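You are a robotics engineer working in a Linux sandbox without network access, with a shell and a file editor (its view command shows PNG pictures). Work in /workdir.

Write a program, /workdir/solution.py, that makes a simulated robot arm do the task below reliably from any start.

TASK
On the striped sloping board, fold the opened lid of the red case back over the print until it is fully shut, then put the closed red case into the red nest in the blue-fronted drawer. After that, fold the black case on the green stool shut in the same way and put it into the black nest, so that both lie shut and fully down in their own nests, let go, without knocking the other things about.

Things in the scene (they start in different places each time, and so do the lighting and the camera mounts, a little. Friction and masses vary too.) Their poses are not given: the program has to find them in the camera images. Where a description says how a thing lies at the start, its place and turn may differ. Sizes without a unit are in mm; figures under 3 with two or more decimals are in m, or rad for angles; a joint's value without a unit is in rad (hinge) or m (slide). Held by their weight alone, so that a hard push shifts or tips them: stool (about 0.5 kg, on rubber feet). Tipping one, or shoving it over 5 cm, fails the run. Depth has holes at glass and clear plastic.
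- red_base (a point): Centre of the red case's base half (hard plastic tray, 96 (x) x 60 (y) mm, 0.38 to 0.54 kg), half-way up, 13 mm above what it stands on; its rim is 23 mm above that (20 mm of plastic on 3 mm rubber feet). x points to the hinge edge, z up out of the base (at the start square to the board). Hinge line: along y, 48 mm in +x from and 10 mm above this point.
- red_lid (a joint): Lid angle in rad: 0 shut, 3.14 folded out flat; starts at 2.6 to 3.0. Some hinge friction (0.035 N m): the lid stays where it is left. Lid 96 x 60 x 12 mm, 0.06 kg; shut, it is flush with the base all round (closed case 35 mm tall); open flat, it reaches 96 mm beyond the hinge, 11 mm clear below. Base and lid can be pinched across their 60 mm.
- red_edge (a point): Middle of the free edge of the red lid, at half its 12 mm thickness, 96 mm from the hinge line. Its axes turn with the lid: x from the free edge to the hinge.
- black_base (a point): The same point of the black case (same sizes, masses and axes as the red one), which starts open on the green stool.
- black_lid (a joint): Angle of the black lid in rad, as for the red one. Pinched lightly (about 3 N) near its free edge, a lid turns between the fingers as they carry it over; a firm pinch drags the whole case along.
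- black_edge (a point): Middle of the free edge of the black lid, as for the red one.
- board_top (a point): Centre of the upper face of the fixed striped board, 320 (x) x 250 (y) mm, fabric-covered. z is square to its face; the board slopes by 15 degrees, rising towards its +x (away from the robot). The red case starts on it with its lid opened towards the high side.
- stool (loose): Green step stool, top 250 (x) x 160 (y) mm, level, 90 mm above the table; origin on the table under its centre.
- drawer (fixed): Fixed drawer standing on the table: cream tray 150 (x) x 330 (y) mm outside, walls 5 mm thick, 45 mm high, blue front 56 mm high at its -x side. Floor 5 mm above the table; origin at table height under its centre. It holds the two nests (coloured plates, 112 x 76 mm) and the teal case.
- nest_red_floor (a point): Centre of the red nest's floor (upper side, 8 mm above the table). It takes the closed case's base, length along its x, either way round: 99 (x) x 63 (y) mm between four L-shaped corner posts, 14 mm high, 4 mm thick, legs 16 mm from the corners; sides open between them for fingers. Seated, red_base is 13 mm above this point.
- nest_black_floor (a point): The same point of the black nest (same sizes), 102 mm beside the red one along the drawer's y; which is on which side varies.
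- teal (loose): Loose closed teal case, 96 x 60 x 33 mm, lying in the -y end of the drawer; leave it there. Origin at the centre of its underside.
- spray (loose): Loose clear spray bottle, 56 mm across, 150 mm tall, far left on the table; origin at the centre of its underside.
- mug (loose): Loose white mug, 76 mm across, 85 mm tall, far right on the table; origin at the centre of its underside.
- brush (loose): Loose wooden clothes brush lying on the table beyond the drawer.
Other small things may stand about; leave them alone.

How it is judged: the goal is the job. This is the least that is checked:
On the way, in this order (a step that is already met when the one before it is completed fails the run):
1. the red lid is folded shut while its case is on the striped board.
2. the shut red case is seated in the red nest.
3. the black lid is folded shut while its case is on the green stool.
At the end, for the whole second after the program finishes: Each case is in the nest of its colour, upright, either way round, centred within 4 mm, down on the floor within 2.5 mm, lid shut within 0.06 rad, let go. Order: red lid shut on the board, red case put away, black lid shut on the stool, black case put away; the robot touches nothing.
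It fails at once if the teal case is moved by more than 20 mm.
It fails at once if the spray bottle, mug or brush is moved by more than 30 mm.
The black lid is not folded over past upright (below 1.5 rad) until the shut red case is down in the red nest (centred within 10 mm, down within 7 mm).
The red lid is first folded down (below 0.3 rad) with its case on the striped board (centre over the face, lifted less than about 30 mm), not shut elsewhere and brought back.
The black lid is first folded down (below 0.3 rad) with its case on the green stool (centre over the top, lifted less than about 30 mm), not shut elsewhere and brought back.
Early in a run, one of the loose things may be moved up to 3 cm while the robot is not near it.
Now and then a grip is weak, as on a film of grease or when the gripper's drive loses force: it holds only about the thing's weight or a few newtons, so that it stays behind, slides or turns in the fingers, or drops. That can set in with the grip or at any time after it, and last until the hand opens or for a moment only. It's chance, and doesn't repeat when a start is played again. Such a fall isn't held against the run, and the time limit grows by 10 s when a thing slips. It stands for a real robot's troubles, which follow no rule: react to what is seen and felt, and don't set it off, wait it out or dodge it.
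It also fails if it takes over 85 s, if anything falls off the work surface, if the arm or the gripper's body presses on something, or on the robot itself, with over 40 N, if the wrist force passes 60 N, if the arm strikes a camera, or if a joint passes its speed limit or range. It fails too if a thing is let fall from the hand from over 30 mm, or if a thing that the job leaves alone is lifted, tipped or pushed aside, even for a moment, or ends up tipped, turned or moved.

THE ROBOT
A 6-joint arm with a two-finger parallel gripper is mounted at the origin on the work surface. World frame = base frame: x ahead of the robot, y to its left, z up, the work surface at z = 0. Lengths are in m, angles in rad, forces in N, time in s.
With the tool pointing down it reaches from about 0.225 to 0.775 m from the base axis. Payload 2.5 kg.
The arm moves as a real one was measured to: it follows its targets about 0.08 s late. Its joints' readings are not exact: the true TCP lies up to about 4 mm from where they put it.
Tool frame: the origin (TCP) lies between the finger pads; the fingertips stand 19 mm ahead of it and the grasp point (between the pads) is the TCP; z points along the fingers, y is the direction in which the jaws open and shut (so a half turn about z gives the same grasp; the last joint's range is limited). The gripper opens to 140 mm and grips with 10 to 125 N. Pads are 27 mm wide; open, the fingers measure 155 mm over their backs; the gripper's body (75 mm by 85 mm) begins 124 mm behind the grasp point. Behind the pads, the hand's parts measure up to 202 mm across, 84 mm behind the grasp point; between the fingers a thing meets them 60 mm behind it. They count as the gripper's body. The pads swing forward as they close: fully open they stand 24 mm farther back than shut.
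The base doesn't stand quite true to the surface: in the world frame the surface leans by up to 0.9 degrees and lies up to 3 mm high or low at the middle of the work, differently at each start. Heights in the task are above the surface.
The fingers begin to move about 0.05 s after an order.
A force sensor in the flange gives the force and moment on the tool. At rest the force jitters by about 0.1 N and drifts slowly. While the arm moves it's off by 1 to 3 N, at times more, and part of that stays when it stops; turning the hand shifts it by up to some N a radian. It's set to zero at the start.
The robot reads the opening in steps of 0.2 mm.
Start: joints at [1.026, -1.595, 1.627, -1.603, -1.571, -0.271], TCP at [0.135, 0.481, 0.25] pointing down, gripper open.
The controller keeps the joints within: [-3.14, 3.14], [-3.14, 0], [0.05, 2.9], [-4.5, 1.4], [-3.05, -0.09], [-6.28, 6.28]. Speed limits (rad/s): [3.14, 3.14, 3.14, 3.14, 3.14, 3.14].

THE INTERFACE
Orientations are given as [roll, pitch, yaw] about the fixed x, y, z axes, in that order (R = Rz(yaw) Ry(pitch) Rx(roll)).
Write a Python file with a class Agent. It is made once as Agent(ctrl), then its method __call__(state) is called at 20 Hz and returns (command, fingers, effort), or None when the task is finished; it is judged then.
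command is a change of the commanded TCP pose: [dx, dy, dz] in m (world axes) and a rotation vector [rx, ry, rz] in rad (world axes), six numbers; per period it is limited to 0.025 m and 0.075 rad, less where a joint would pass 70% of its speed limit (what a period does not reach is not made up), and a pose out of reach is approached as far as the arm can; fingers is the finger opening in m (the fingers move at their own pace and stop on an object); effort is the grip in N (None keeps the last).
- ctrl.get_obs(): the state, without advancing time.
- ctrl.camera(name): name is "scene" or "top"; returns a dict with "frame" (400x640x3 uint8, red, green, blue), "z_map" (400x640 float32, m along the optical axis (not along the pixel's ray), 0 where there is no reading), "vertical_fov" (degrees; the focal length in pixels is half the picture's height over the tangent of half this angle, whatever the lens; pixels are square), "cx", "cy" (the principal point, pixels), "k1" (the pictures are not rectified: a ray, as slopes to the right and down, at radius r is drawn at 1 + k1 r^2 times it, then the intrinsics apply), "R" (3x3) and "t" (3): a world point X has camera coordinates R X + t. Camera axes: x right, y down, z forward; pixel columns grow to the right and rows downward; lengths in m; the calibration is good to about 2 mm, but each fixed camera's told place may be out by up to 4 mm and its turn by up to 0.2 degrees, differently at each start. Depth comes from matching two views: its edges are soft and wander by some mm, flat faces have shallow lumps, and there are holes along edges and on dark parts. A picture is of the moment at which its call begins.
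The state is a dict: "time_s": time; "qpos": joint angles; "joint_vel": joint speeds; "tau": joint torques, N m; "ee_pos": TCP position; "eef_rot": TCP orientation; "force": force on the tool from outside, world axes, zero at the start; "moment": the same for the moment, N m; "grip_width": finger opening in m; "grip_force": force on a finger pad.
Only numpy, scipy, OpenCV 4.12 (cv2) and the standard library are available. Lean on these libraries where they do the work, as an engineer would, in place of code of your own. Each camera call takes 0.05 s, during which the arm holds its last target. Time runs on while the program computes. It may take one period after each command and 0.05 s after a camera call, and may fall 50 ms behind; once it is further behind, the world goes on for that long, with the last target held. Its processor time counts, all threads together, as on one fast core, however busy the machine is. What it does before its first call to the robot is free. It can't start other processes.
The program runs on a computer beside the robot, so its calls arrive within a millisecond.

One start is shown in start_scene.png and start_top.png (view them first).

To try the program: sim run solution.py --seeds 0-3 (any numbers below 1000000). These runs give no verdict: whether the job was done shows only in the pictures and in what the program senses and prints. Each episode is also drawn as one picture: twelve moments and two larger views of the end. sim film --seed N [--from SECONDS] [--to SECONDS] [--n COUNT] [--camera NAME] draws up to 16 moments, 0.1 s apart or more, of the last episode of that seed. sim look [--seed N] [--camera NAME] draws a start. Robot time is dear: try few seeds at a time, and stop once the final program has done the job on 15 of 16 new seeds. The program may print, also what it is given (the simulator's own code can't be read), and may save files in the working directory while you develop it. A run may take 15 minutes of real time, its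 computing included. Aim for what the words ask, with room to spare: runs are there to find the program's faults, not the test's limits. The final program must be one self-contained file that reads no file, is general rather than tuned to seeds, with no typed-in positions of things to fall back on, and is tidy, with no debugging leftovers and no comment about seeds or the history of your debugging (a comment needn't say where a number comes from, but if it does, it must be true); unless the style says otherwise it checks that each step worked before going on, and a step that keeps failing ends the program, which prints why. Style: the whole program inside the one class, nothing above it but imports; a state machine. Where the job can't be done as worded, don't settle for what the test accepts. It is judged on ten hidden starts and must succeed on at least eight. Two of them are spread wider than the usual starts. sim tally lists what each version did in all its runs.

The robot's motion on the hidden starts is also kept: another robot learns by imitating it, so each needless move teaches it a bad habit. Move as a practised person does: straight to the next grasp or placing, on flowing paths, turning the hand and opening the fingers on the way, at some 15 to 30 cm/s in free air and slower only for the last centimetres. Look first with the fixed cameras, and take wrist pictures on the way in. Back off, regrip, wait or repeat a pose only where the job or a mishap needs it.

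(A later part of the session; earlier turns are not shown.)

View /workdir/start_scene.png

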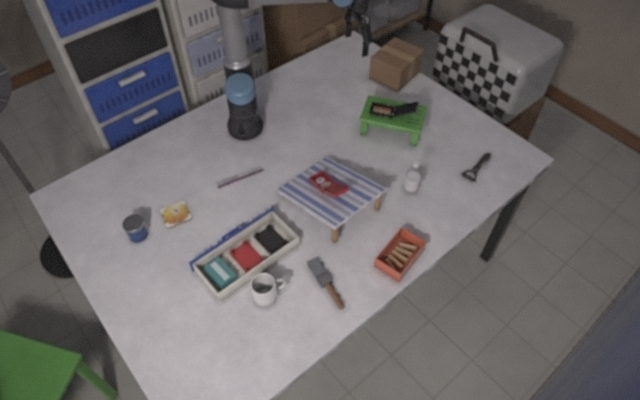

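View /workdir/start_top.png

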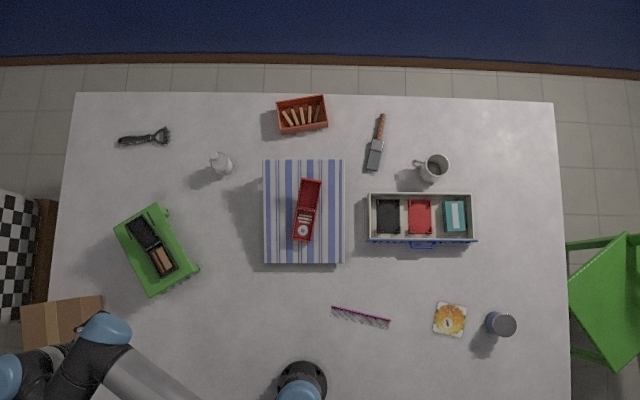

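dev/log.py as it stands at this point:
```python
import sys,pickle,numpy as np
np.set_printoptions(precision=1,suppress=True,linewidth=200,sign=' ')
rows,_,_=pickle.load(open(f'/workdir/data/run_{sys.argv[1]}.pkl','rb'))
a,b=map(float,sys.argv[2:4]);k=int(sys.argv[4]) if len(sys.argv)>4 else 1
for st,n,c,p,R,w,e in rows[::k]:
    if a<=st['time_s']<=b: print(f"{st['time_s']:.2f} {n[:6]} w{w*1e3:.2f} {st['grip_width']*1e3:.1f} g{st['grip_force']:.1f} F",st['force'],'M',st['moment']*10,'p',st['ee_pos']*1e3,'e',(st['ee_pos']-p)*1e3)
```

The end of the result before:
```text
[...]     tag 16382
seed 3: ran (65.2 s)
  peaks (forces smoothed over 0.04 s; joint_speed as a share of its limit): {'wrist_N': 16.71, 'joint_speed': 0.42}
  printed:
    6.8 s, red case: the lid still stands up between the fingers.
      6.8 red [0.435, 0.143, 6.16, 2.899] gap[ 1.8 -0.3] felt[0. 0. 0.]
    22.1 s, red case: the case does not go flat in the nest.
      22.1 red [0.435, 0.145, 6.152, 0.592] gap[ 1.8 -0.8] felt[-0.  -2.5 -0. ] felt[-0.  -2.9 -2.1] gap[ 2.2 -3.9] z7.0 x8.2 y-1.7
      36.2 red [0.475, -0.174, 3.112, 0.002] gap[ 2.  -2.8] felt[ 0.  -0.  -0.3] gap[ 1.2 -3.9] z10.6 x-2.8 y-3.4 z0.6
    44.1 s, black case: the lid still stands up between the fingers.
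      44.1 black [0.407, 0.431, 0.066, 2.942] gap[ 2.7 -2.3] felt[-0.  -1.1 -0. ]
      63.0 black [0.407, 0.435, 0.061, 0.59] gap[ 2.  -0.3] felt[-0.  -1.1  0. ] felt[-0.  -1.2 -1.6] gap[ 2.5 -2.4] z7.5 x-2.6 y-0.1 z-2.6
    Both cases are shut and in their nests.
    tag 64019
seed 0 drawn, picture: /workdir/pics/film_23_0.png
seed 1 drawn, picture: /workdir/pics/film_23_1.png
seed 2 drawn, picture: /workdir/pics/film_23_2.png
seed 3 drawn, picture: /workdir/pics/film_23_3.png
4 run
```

```bash
cd /workdir; python3 dev/log.py 79034 31.2 34.1;python3 dev/log.py 79034 3.3 6.3 2; python3 dev/log.py 16382 3.8 7 2
```

View /workdir/pics/film_23_1.png

```text
31.25 carry w45.00 60.7 g22.7 F [-6.6  0.7 -8.3] M [-4.   5.7 -0.4] p [ 608.1 -174.9   52.5] e [  1.    1.2 -16.3]
31.30 carry w45.00 60.7 g22.8 F [-8.6  1.5 -8.8] M [-2.9  9.3  0.2] p [ 606.8 -174.9   57.1] e [ -2.2  -0.2 -19.4]
31.35 carry w45.00 60.7 g22.8 F [-9.  -0.1 -6.4] M [-5.6  9.4  0.1] p [ 606.6 -175.    64.4] e [ -8.   -4.2 -11. ]
31.40 carry w45.00 60.7 g22.9 F [-9.5 -2.8 -1.4] M [-8.8  8.2 -0.4] p [ 608.7 -174.6   71.8] e [-8.  -5.4  2.4]
31.45 carry w45.00 60.7 g22.9 F [-6.4 -1.3 -1.1] M [-5.   0.5 -1. ] p [ 613.  -173.    74.6] e [-4.2 -4.1 10.9]
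31.50 carry w45.00 60.7 g22.8 F [-6.2  0.2 -4. ] M [-4.2  1.1 -0.8] p [ 616.  -170.9   71.6] e [-1.4 -2.  12.8]
31.55 carry w45.00 60.7 g22.8 F [-6.9  0.6 -6.6] M [-5.   3.9 -0.4] p [ 616.8 -169.4   65.9] e [-0.6 -0.6 11.3]
31.60 carry w45.00 60.7 g22.8 F [-7.5  0.4 -7.7] M [-6.   4.8 -0.2] p [ 616.8 -168.8   60.3] e [-0.5  0.   9.1]
31.65 carry w45.00 60.7 g22.8 F [-7.3  0.1 -7.4] M [-6.3  4.9 -0.2] p [ 616.9 -168.6   55.8] e [-0.5  0.2  7.1]
31.70 carry w45.00 60.7 g22.8 F [-8.1 -0.3 -7.1] M [-6.4  5.1 -0.2] p [ 616.9 -168.6   52. ] e [-0.6  0.2  5.1]
31.75 carry w45.00 60.7 g22.8 F [-7.5 -0.4 -7.3] M [-6.5  5.1 -0.4] p [ 616.9 -168.6   49.1] e [-0.6  0.2  3.2]
31.80 seat w45.00 60.7 g22.8 F [-7.8  0.1 -7.2] M [-6.4  5.1 -0.2] p [ 616.9 -168.6   47.1] e [-0.5  0.2  1.7]
31.85 seat w45.00 60.7 g22.8 F [-7.9  0.2 -6.5] M [-6.3  5.1 -0.3] p [ 616.9 -168.6   45.7] e [-0.5  0.2  1. ]
31.90 seat w45.00 60.7 g22.8 F [-7.6 -0.2 -6.9] M [-6.3  4.9 -0.3] p [ 616.9 -168.6   44.9] e [-0.5  0.2  0.8]
31.95 seat w45.00 60.7 g22.8 F [-7.6  0.4 -6.6] M [-6.3  4.8 -0.1] p [ 617.  -168.6   44.3] e [-0.4  0.2  0.8]
32.00 seat w45.00 60.7 g22.8 F [-7.4  0.4 -4.4] M [-4.   4.6 -0.3] p [ 617.  -168.7   43.8] e [-0.4  0.2  0.8]
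32.05 seat w45.00 60.7 g22.8 F [-7.8  0.8 -1.6] M [-0.6  5.6 -0.2] p [ 617.1 -168.7   43.4] e [-0.3  0.2 -1.5]
32.10 seat w45.00 60.7 g22.5 F [-6.9  0.9 -4.1] M [-0.4  3.1 -0.7] p [ 617.2 -168.6   43.2] e [-0.2  0.2 -1.7]
32.15 seat w45.00 60.7 g22.7 F [-7.9  0.1 -5.6] M [-4.9  5.8 -0.1] p [ 617.1 -168.6   43.7] e [-0.4  0.3 -1.1]
32.20 seat w45.00 60.7 g22.8 F [-7.6 -0.2 -6.3] M [-6.2  4.8 -0.3] p [ 617.1 -168.7   44.2] e [ 0.5  0.1 -0.7]
32.25 seat w45.00 60.7 g22.8 F [-7.3 -0.3 -6.4] M [-6.5  3.9 -0.5] p [ 617.  -168.8   44.3] e [ 1.4 -0.1 -0.6]
32.30 seat w45.00 60.7 g22.8 F [-7.4 -0.2 -6.5] M [-6.2  4.5 -0.4] p [ 616.4 -168.7   44.3] e [ 1.7 -0.  -0.6]
32.35 seat w45.00 60.7 g22.8 F [-7.8  0.2 -6.3] M [-6.1  4.7 -0.3] p [ 615.6 -168.6   44.3] e [ 1.7  0.  -0.6]
32.40 seat w45.00 60.7 g22.8 F [-7.4  0.1 -6.8] M [-6.2  4.8 -0.2] p [ 614.7 -168.5   44.3] e [ 1.7  0.  -0.6]
32.45 seat w45.00 60.7 g22.8 F [-7.   0.1 -6.4] M [-7.2  2.6 -0.9] p [ 613.8 -168.5   44.3] e [ 1.8  0.  -0.6]
32.50 seat w45.00 60.7 g22.7 F [-5.5 -0.4 -6.4] M [-8.1 -2.3 -2. ] p [ 613.  -168.5   44.4] e [ 1.9 -0.  -0.5]
32.55 seat w45.00 60.7 g22.7 F [-4.3 -1.3 -6.4] M [-10.1  -7.   -3.3] p [ 612.3 -168.5   44.5] e [-1.   0.1 -0.4]
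32.60 seat w45.00 60.7 g22.8 F [-5.6 -1.8 -6.8] M [-11.4  -4.1  -2.7] p [ 611.9 -168.6   44.6] e [-1.5  0.  -0.3]
32.65 seat w45.00 60.7 g22.8 F [-6.4 -1.1 -7.4] M [-9.4  2.2 -1. ] p [ 612.4 -168.5   44.5] e [-0.9  0.  -0.4]
32.70 seat w45.00 60.7 g22.9 F [-7.  -1.  -6.4] M [-9.5  2.7 -0.9] p [ 612.8 -168.6   44.4] e [-0.4  0.9 -0.5]
32.75 seat w45.00 60.7 g22.9 F [-7.3 -0.7 -6.3] M [-8.   2.8 -0.7] p [ 612.9 -168.7   44.4] e [-0.3  1.7 -0.5]
32.80 seat w45.00 60.7 g22.8 F [-7.3  0.5 -6.4] M [-6.   3.9 -0.4] p [ 612.9 -169.1   44.4] e [-0.3  2.2 -0.5]
32.85 seat w45.00 60.7 g22.8 F [-7.5 -0.  -6.4] M [-6.2  5.  -0.3] p [ 612.8 -169.9   44.3] e [-0.3  2.3 -0.6]
32.90 seat w45.00 60.7 g22.9 F [-7.2  0.3 -6.3] M [-6.1  4.8 -0.2] p [ 612.8 -170.7   44.3] e [-0.3  2.3 -0.6]
32.95 seat w45.00 60.7 g22.9 F [-7.6  0.2 -5.9] M [-6.2  4.8 -0.3] p [ 612.7 -171.7   44.3] e [-0.3  2.3 -0.6]
33.00 seat w45.00 60.7 g22.9 F [-7.9  0.  -6. ] M [-6.3  4.9 -0.3] p [ 612.7 -172.6   44.3] e [-0.3  2.3 -0.6]
33.05 seat w45.00 60.7 g22.9 F [-7.6 -0.  -6. ] M [-6.3  4.8 -0.4] p [ 612.6 -173.5   44.3] e [-0.3  2.3 -0.6]
33.10 seat w45.00 60.7 g22.9 F [-8.   0.  -6.7] M [-6.2  4.8 -0.3] p [ 612.6 -174.4   44.3] e [-0.3  2.3 -0.6]
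33.15 seat w45.00 60.7 g22.9 F [-7.8  0.1 -6.5] M [-6.3  4.9 -0.3] p [ 612.5 -175.3   44.3] e [-0.3  2.3 -0.6]
33.20 seat w45.00 60.7 g22.9 F [-7.5 -0.2 -6.2] M [-6.3  4.8 -0.4] p [ 612.5 -176.2   44.3] e [-0.3  2.3 -0.6]
33.25 seat w45.00 60.7 g22.9 F [-7.3  2.  -5.2] M [ 1.5  4.3 -0.5] p [ 612.4 -177.    44.3] e [-0.3  2.4 -0.6]
33.30 seat w45.00 60.7 g22.9 F [-7.   5.8 -4. ] M [14.   4.2 -1. ] p [ 612.4 -177.5   44.3] e [-0.4 -1.  -0.6]
33.35 seat w45.00 60.7 g22.9 F [-7.3  5.4 -4. ] M [15.   4.2 -1.2] p [ 612.5 -177.5   44.3] e [-0.4 -1.1 -0.5]
33.40 seat w45.00 60.7 g22.9 F [-7.5  0.9 -6.5] M [-2.6  4.4 -0.3] p [ 612.5 -176.8   44.3] e [-0.4 -0.3 -0.6]
33.45 seat w45.00 60.7 g23.0 F [-7.1  0.1 -6.7] M [-5.8  5.  -0.2] p [ 612.5 -176.4   44.3] e [-0.5 -0.1 -0.3]
33.50 seat w45.00 60.7 g23.0 F [-7.8 -0.3 -6.4] M [-6.6  5.1 -0.4] p [ 612.4 -176.3   44.3] e [-0.7 -0.3  0.4]
33.55 seat w45.00 60.7 g23.0 F [-8.3 -0.4 -6.5] M [-7.2  5.4 -0.3] p [ 612.4 -176.4   44. ] e [-1.  -0.7  1.3]
33.60 seat w45.00 60.7 g23.0 F [-8.5 -0.5 -6.5] M [-5.8  4.9 -0.5] p [ 612.5 -176.3   43.4] e [-1.3 -1.1  2. ]
33.65 seat w45.00 60.7 g23.0 F [-7.5 -0.1 -5.7] M [-4.7  4.5 -0.4] p [ 612.8 -176.    42.5] e [-1.4 -1.3  2.6]
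33.70 seat w45.00 60.7 g23.0 F [-7.1  0.8 -5.5] M [-5.   3.7 -0.3] p [ 613.1 -175.6   41.3] e [-1.4 -1.3  2.9]
33.75 seat w45.00 60.7 g22.9 F [-14.5   1.7   2.7] M [  4.7  21.    3.6] p [ 613.4 -175.    39.9] e [-1.4 -1.   2.9]
33.80 seat w45.00 60.3 g21.7 F [-12.7  -1.6   1.9] M [-6.4 17.1  0.6] p [ 613.7 -174.7   38.7] e [-1.2 -1.1  2.9]
33.85 seat w45.00 59.8 g21.8 F [-13.3  -2.9   2. ] M [-12.7  21.4  -0.8] p [ 614.  -174.5   37.4] e [-1.1 -1.   2.4]
33.90 seat w45.00 59.3 g21.8 F [-14.7  -4.8   2.1] M [-18.7  24.5  -2.1] p [ 614.2 -174.4   36.3] e [-0.9 -0.9  1.5]
33.95 stand_ w45.00 59.3 g21.0 F [-18.8  -4.5  13.5] M [-14.7  38.8  -4.8] p [ 614.5 -174.3   35.8] e [ 0.  0.  0.]
34.00 stand_ w45.00 59.3 g20.5 F [-16.7  -4.1  12.8] M [-11.5  34.1  -4.8] p [ 614.6 -174.3   35.7] e [ 0.1 -0.  -0.1]
34.05 stand_ w45.00 59.3 g21.5 F [-11.3  -3.    4.4] M [-7.2 14.7 -2.8] p [ 614.4 -174.5   35.9] e [-0.  -0.2  0.1]
34.10 stand_ w45.00 59.3 g21.7 F [-9.9 -1.7  3. ] M [-4.6  9.3 -2.1] p [ 614.4 -174.6   36. ] e [-0.1 -0.3  0.2]
3.35 pinch_ w60.00 60.7 g0.1 F [-7.6 -1.7 -0.9] M [-2.8  4.3 -0.7] p [ 546.3  167.4  137.7] e [-0.1  1.7  0.1]
3.45 pinch_ w59.95 60.0 g2.5 F [-7.1  2.1 -0.4] M [ 4.5  3.3  0.2] p [ 546.4  165.9  137.7] e [ 0.1  0.2  0.1]
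3.55 fold_l w59.89 60.0 g2.9 F [-6.5  2.2 -0.4] M [ 4.6  3.1  0.2] p [ 546.4  165.9  137.7] e [ 0.4  0.2 -0.7]
3.65 fold_l w59.88 60.0 g3.3 F [-6.   0.9 -2.6] M [ 2.2  1.6 -0.1] p [ 546.   165.8  138.2] e [ 3.1  0.4 -5. ]
3.75 fold_l w59.91 60.0 g3.5 F [-4.2 -0.3 -3.7] M [-3.3  1.1  0.2] p [ 543.4  165.4  142. ] e [  7.9   0.9 -10.1]
3.85 fold_l w59.95 60.0 g4.0 F [-4.6 -0.5 -3.5] M [-3.8  0.6  0.1] p [ 536.9  164.5  150. ] e [ 13.3   1.4 -12.1]
3.95 fold_l w60.01 60.0 g4.3 F [-6.4 -1.4 -3.6] M [-4.   0.4 -0. ] p [ 526.   163.2  160. ] e [16.4  1.7 -9.3]
4.05 fold_l w60.03 60.0 g3.3 F [-4.5 -0.5  0.2] M [-4.6 -3.4 -0.7] p [ 512.7  161.7  168. ] e [18.1  1.8 -5.8]
4.15 fold_l w59.98 60.0 g2.7 F [-4.3 -1.9  1.8] M [-5.8 -4.4 -1.1] p [ 498.1  160.   173.4] e [18.9  1.8 -2.3]
4.25 fold_l w59.90 60.0 g2.4 F [-5.2 -2.9  1.9] M [-7.3 -3.8 -1.4] p [ 482.8  158.3  175.9] e [ 19.1   1.7   1.5]
4.35 fold_l w59.85 60.0 g3.0 F [-5.9 -1.1  4.6] M [-4.1 -3.4 -0.6] p [ 467.5  156.7  175.4] e [ 18.7   1.7   5.1]
4.45 fold_l w59.89 60.0 g3.6 F [-7.3 -0.6  5.7] M [-0.6 -0.6  0.4] p [ 452.4  155.3  171.9] e [ 17.6   1.5   8.2]
4.55 fold_l w59.95 60.0 g3.9 F [-7.2  0.9  6.3] M [ 0.8  3.3  1.2] p [ 438.2  154.1  165.8] e [ 15.6   1.3  11.4]
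4.65 fold_l w59.99 60.0 g3.7 F [-9.2 -0.3  5.7] M [ 1.9  8.2  1.4] p [ 425.4  153.2  156.9] e [ 13.   1.  14.]
4.75 fold_l w59.98 60.0 g3.0 F [-10.2   1.2   4.5] M [  2.5  11.7   1.5] p [ 414.6  152.5  145.6] e [  9.    0.6  14.3]
4.85 fold_l w59.96 60.0 g3.0 F [-10.8   0.4   3.4] M [  1.7  14.6   1.3] p [ 407.   152.1  133.8] e [  5.2   0.3  11.7]
4.95 fold_l w59.96 60.0 g3.1 F [-12.1  -0.6   1.8] M [  0.7  16.3   1.1] p [ 402.3  151.9  124. ] e [ 3.   0.2  8.1]
5.05 fold_l w59.97 60.0 g3.1 F [-11.9   0.2   1.6] M [-0.5 15.3  0.9] p [ 399.5  151.8  117.1] e [ 1.8  0.1  4. ]
5.15 clear_ w68.00 60.0 g2.9 F [-7.9  0.4  0.8] M [-0.9  6.7  0.4] p [ 397.9  151.7  113.6] e [ 0.5  0.1  1. ]
5.25 clear_ w68.00 67.4 g0.0 F [-7.2  0.4 -0.9] M [-0.8  5.4 -0.1] p [ 397.4  151.6  112.7] e [-1.4 -0.1 -2.1]
5.35 clear_ w68.00 68.1 g0.0 F [-7.5 -0.5 -1.3] M [-0.8  5.8 -0.3] p [ 398.4  151.7  114.3] e [-4.6 -0.3 -7.2]
5.45 clear_ w68.00 68.1 g0.0 F [-7.6 -0.6 -1.9] M [-0.9  5.8 -0.3] p [ 402.   151.9  120. ] e [ -7.1  -0.5 -11.2]
5.55 clear_ w68.00 68.1 g0.0 F [-6.3 -0.3 -0.7] M [-0.8  4.8 -0.2] p [ 407.8  152.3  129.2] e [-6.1 -0.4 -9.8]
5.65 clear_ w68.00 68.1 g0.0 F [-6.8 -0.  -1.8] M [-0.6  4.7 -0.3] p [ 413.   152.7  137.5] e [-4.1 -0.3 -6.7]
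5.75 clear_ w40.00 68.1 g0.0 F [-6.7  0.6 -0.8] M [-0.8  4.6 -0.2] p [ 416.6  152.9  143.2] e [-2.2 -0.2 -3.6]
5.85 clear_ w40.00 58.6 g12.8 F [-10.7  -2.4   0.4] M [-7.1 15.6 -1.5] p [ 418.5  153.   146.3] e [-0.5 -0.1 -0.8]
5.95 clear_ w40.00 58.6 g10.0 F [-9.4 -0.9 -1.3] M [-3.9 10.9 -1. ] p [ 418.8  153.   146.9] e [-0.2 -0.1 -0.2]
6.05 clear_ w40.00 58.6 g10.0 F [-8.9 -0.7 -1.3] M [-3.7  9.6 -0.9] p [ 418.8  153.   147. ] e [-0.1 -0.1 -0.1]
6.15 clear_ w40.00 58.6 g10.0 F [-9.  -0.9 -1.2] M [-3.4  9.4 -1. ] p [ 418.8  153.   147. ] e [-0.1 -0.1 -0.1]
6.25 stand_ w76.00 58.6 g10.0 F [-8.9 -0.7 -1.2] M [-3.3  9.4 -0.8] p [ 418.8  153.   147. ] e [ 0.  0.  0.]
3.85 pinch_ w66.50 69.5 g0.0 F [-0.9  2.2  1. ] M [ 0.3  5.1  0.3] p [586.2 -23.3 144.5] e [ 0. -0. -0.]
3.95 pinch_ w63.50 66.5 g0.0 F [-0.9  2.2  1.1] M [ 0.5  5.2  0.3] p [586.2 -23.3 144.5] e [ 0.  0. -0.]
4.05 pinch_ w60.00 63.5 g0.4 F [-0.9  1.1  1.1] M [-2.   5.5 -0.4] p [586.2 -23.4 144.5] e [ 0.5  1.6  0.1]
4.15 pinch_ w60.00 60.0 g0.6 F [-1.   2.3  1.2] M [ 1.5  3.7  0.5] p [585.9 -24.4 144.5] e [ 0.2  0.6  0.1]
4.25 pinch_ w59.85 60.0 g0.5 F [-0.8  2.8  1. ] M [ 2.2  3.4  0.8] p [585.7 -24.9 144.5] e [ 0.1  0.1  0.1]
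4.35 pinch_ w59.76 60.0 g1.9 F [-0.7  2.9  1.4] M [ 2.5  3.5  0.6] p [585.7 -24.9 144.5] e [ 0.1  0.1  0.1]
4.45 fold_l w59.73 59.8 g2.9 F [ 0.1  2.7  0.6] M [ 1.   2.4  0.2] p [585.7 -24.9 144.5] e [ 1.7 -0.3 -2.3]
4.55 fold_l w59.76 59.8 g3.2 F [ 0.4  2.1 -0.9] M [-0.9  2.8  0.1] p [584.2 -24.6 146.2] e [ 6.  -1.4 -7.3]
4.65 fold_l w59.79 59.8 g3.2 F [ 0.8  1.  -1.1] M [-1.5  2.4  0.1] p [579.2 -23.5 151.9] e [ 11.8  -3.  -11. ]
4.75 fold_l w59.82 59.8 g3.2 F [ 0.7  1.9 -0.9] M [-1.8  2.5  0.1] p [569.5 -21.2 160.8] e [15.7 -4.2 -9.8]
4.85 fold_l w59.84 59.8 g3.2 F [ 0.6  2.3 -0.6] M [-1.9  2.2 -0. ] p [556.7 -17.8 169.1] e [17.5 -5.  -6. ]
4.95 fold_l w59.84 59.8 g2.8 F [ 0.1  1.8  0.1] M [-2.1  1.4 -0. ] p [542.2 -13.8 174.4] e [18.4 -5.4 -2. ]
5.05 fold_l w59.84 59.8 g2.9 F [-0.5  1.5  2.6] M [-3.  -1.5 -0.2] p [527.2  -9.4 176.5] e [18.5 -5.7  1.9]
5.15 fold_l w59.86 59.8 g3.1 F [-0.5  0.9  4.9] M [-3.  -2.3 -0.3] p [512.3  -4.9 175.7] e [18.1 -5.7  5.4]
5.25 fold_l w59.88 59.8 g3.0 F [-0.4  2.6  5.3] M [-1.6  0.3  0.1] p [497.6  -0.3 171.9] e [16.7 -5.5  8.8]
5.35 fold_l w59.89 59.8 g2.8 F [-2.3  3.1  5.1] M [ 0.2  2.9  0.7] p [ 484.     4.2  165.2] e [14.7 -5.  11.9]
5.45 fold_l w59.88 60.0 g2.7 F [-2.8  2.8  4.4] M [ 2.   5.7  1. ] p [ 471.9    8.4  155.8] e [12.1 -4.4 14.6]
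5.55 fold_l w59.87 60.0 g2.8 F [-4.3  3.7  4.8] M [ 3.5  8.6  1.2] p [ 462.    12.   144.1] e [ 8.5 -3.3 14.7]
5.65 fold_l w59.88 60.0 g3.1 F [-4.7  4.5  3.6] M [  4.4  11.5   1.3] p [ 454.8   14.9  132. ] e [ 5.  -2.1 12.1]
5.75 fold_l w59.90 60.0 g3.4 F [-5.   3.6  3.7] M [  4.8  13.5   1.4] p [ 450.5   16.8  121.9] e [ 2.7 -1.2  8.5]
5.85 fold_l w59.93 60.0 g3.3 F [-5.4  3.5  3.3] M [  4.6  13.9   1.4] p [ 448.    18.   114.7] e [ 1.6 -0.7  4.2]
5.95 clear_ w68.00 60.0 g2.6 F [-3.   3.8  1.4] M [ 2.5  8.4  1. ] p [ 446.5   18.7  111. ] e [ 0.6 -0.2  1. ]
6.05 clear_ w68.00 67.4 g0.0 F [-1.7  2.9  0.2] M [ 0.3  5.6  0.3] p [ 445.9   18.9  110. ] e [-1.2  0.5 -2.3]
6.15 clear_ w68.00 68.1 g0.0 F [-1.3  3.3 -0.6] M [ 0.5  6.   0.3] p [ 446.7   18.5  111.8] e [-4.1  1.7 -7.9]
6.25 clear_ w68.00 68.1 g0.0 F [-1.2  1.8 -0.7] M [ 0.4  6.   0.3] p [ 450.    17.2  118.1] e [ -6.4   2.6 -12.3]
6.35 clear_ w68.00 68.1 g0.0 F [-1.3  3.6  0.2] M [ 0.2  4.9  0.3] p [ 455.3   15.1  128.2] e [ -5.5   2.3 -10.8]
6.45 clear_ w68.00 68.1 g0.0 F [-1.   2.4  0.9] M [ 0.1  4.6  0.4] p [ 460.    13.1  137.3] e [-3.7  1.5 -7.3]
6.55 clear_ w40.00 68.1 g0.0 F [-0.5  2.3  0.2] M [ 0.1  4.7  0.4] p [ 463.3   11.8  143.6] e [-2.   0.8 -3.9]
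6.65 clear_ w40.00 58.9 g13.6 F [-5.5  2.2  1.2] M [-0.8 17.2 -0.3] p [ 465.    11.1  147. ] e [-0.4  0.1 -0.9]
6.75 clear_ w40.00 58.9 g11.4 F [-1.1  2.3 -1.2] M [-0.9  7.1 -0.3] p [ 465.3   10.9  147.7] e [-0.1 -0.  -0.1]
6.85 clear_ w40.00 58.9 g11.4 F [-0.7  1.9 -1.2] M [-1.2  5.8 -0.3] p [ 465.4   10.9  147.8] e [-0.1 -0.  -0.1]
6.95 clear_ w40.00 58.9 g11.4 F [-0.7  2.1 -1.7] M [-1.3  5.7 -0.3] p [ 465.4   10.9  147.8] e [-0.1 -0.  -0.1]
```

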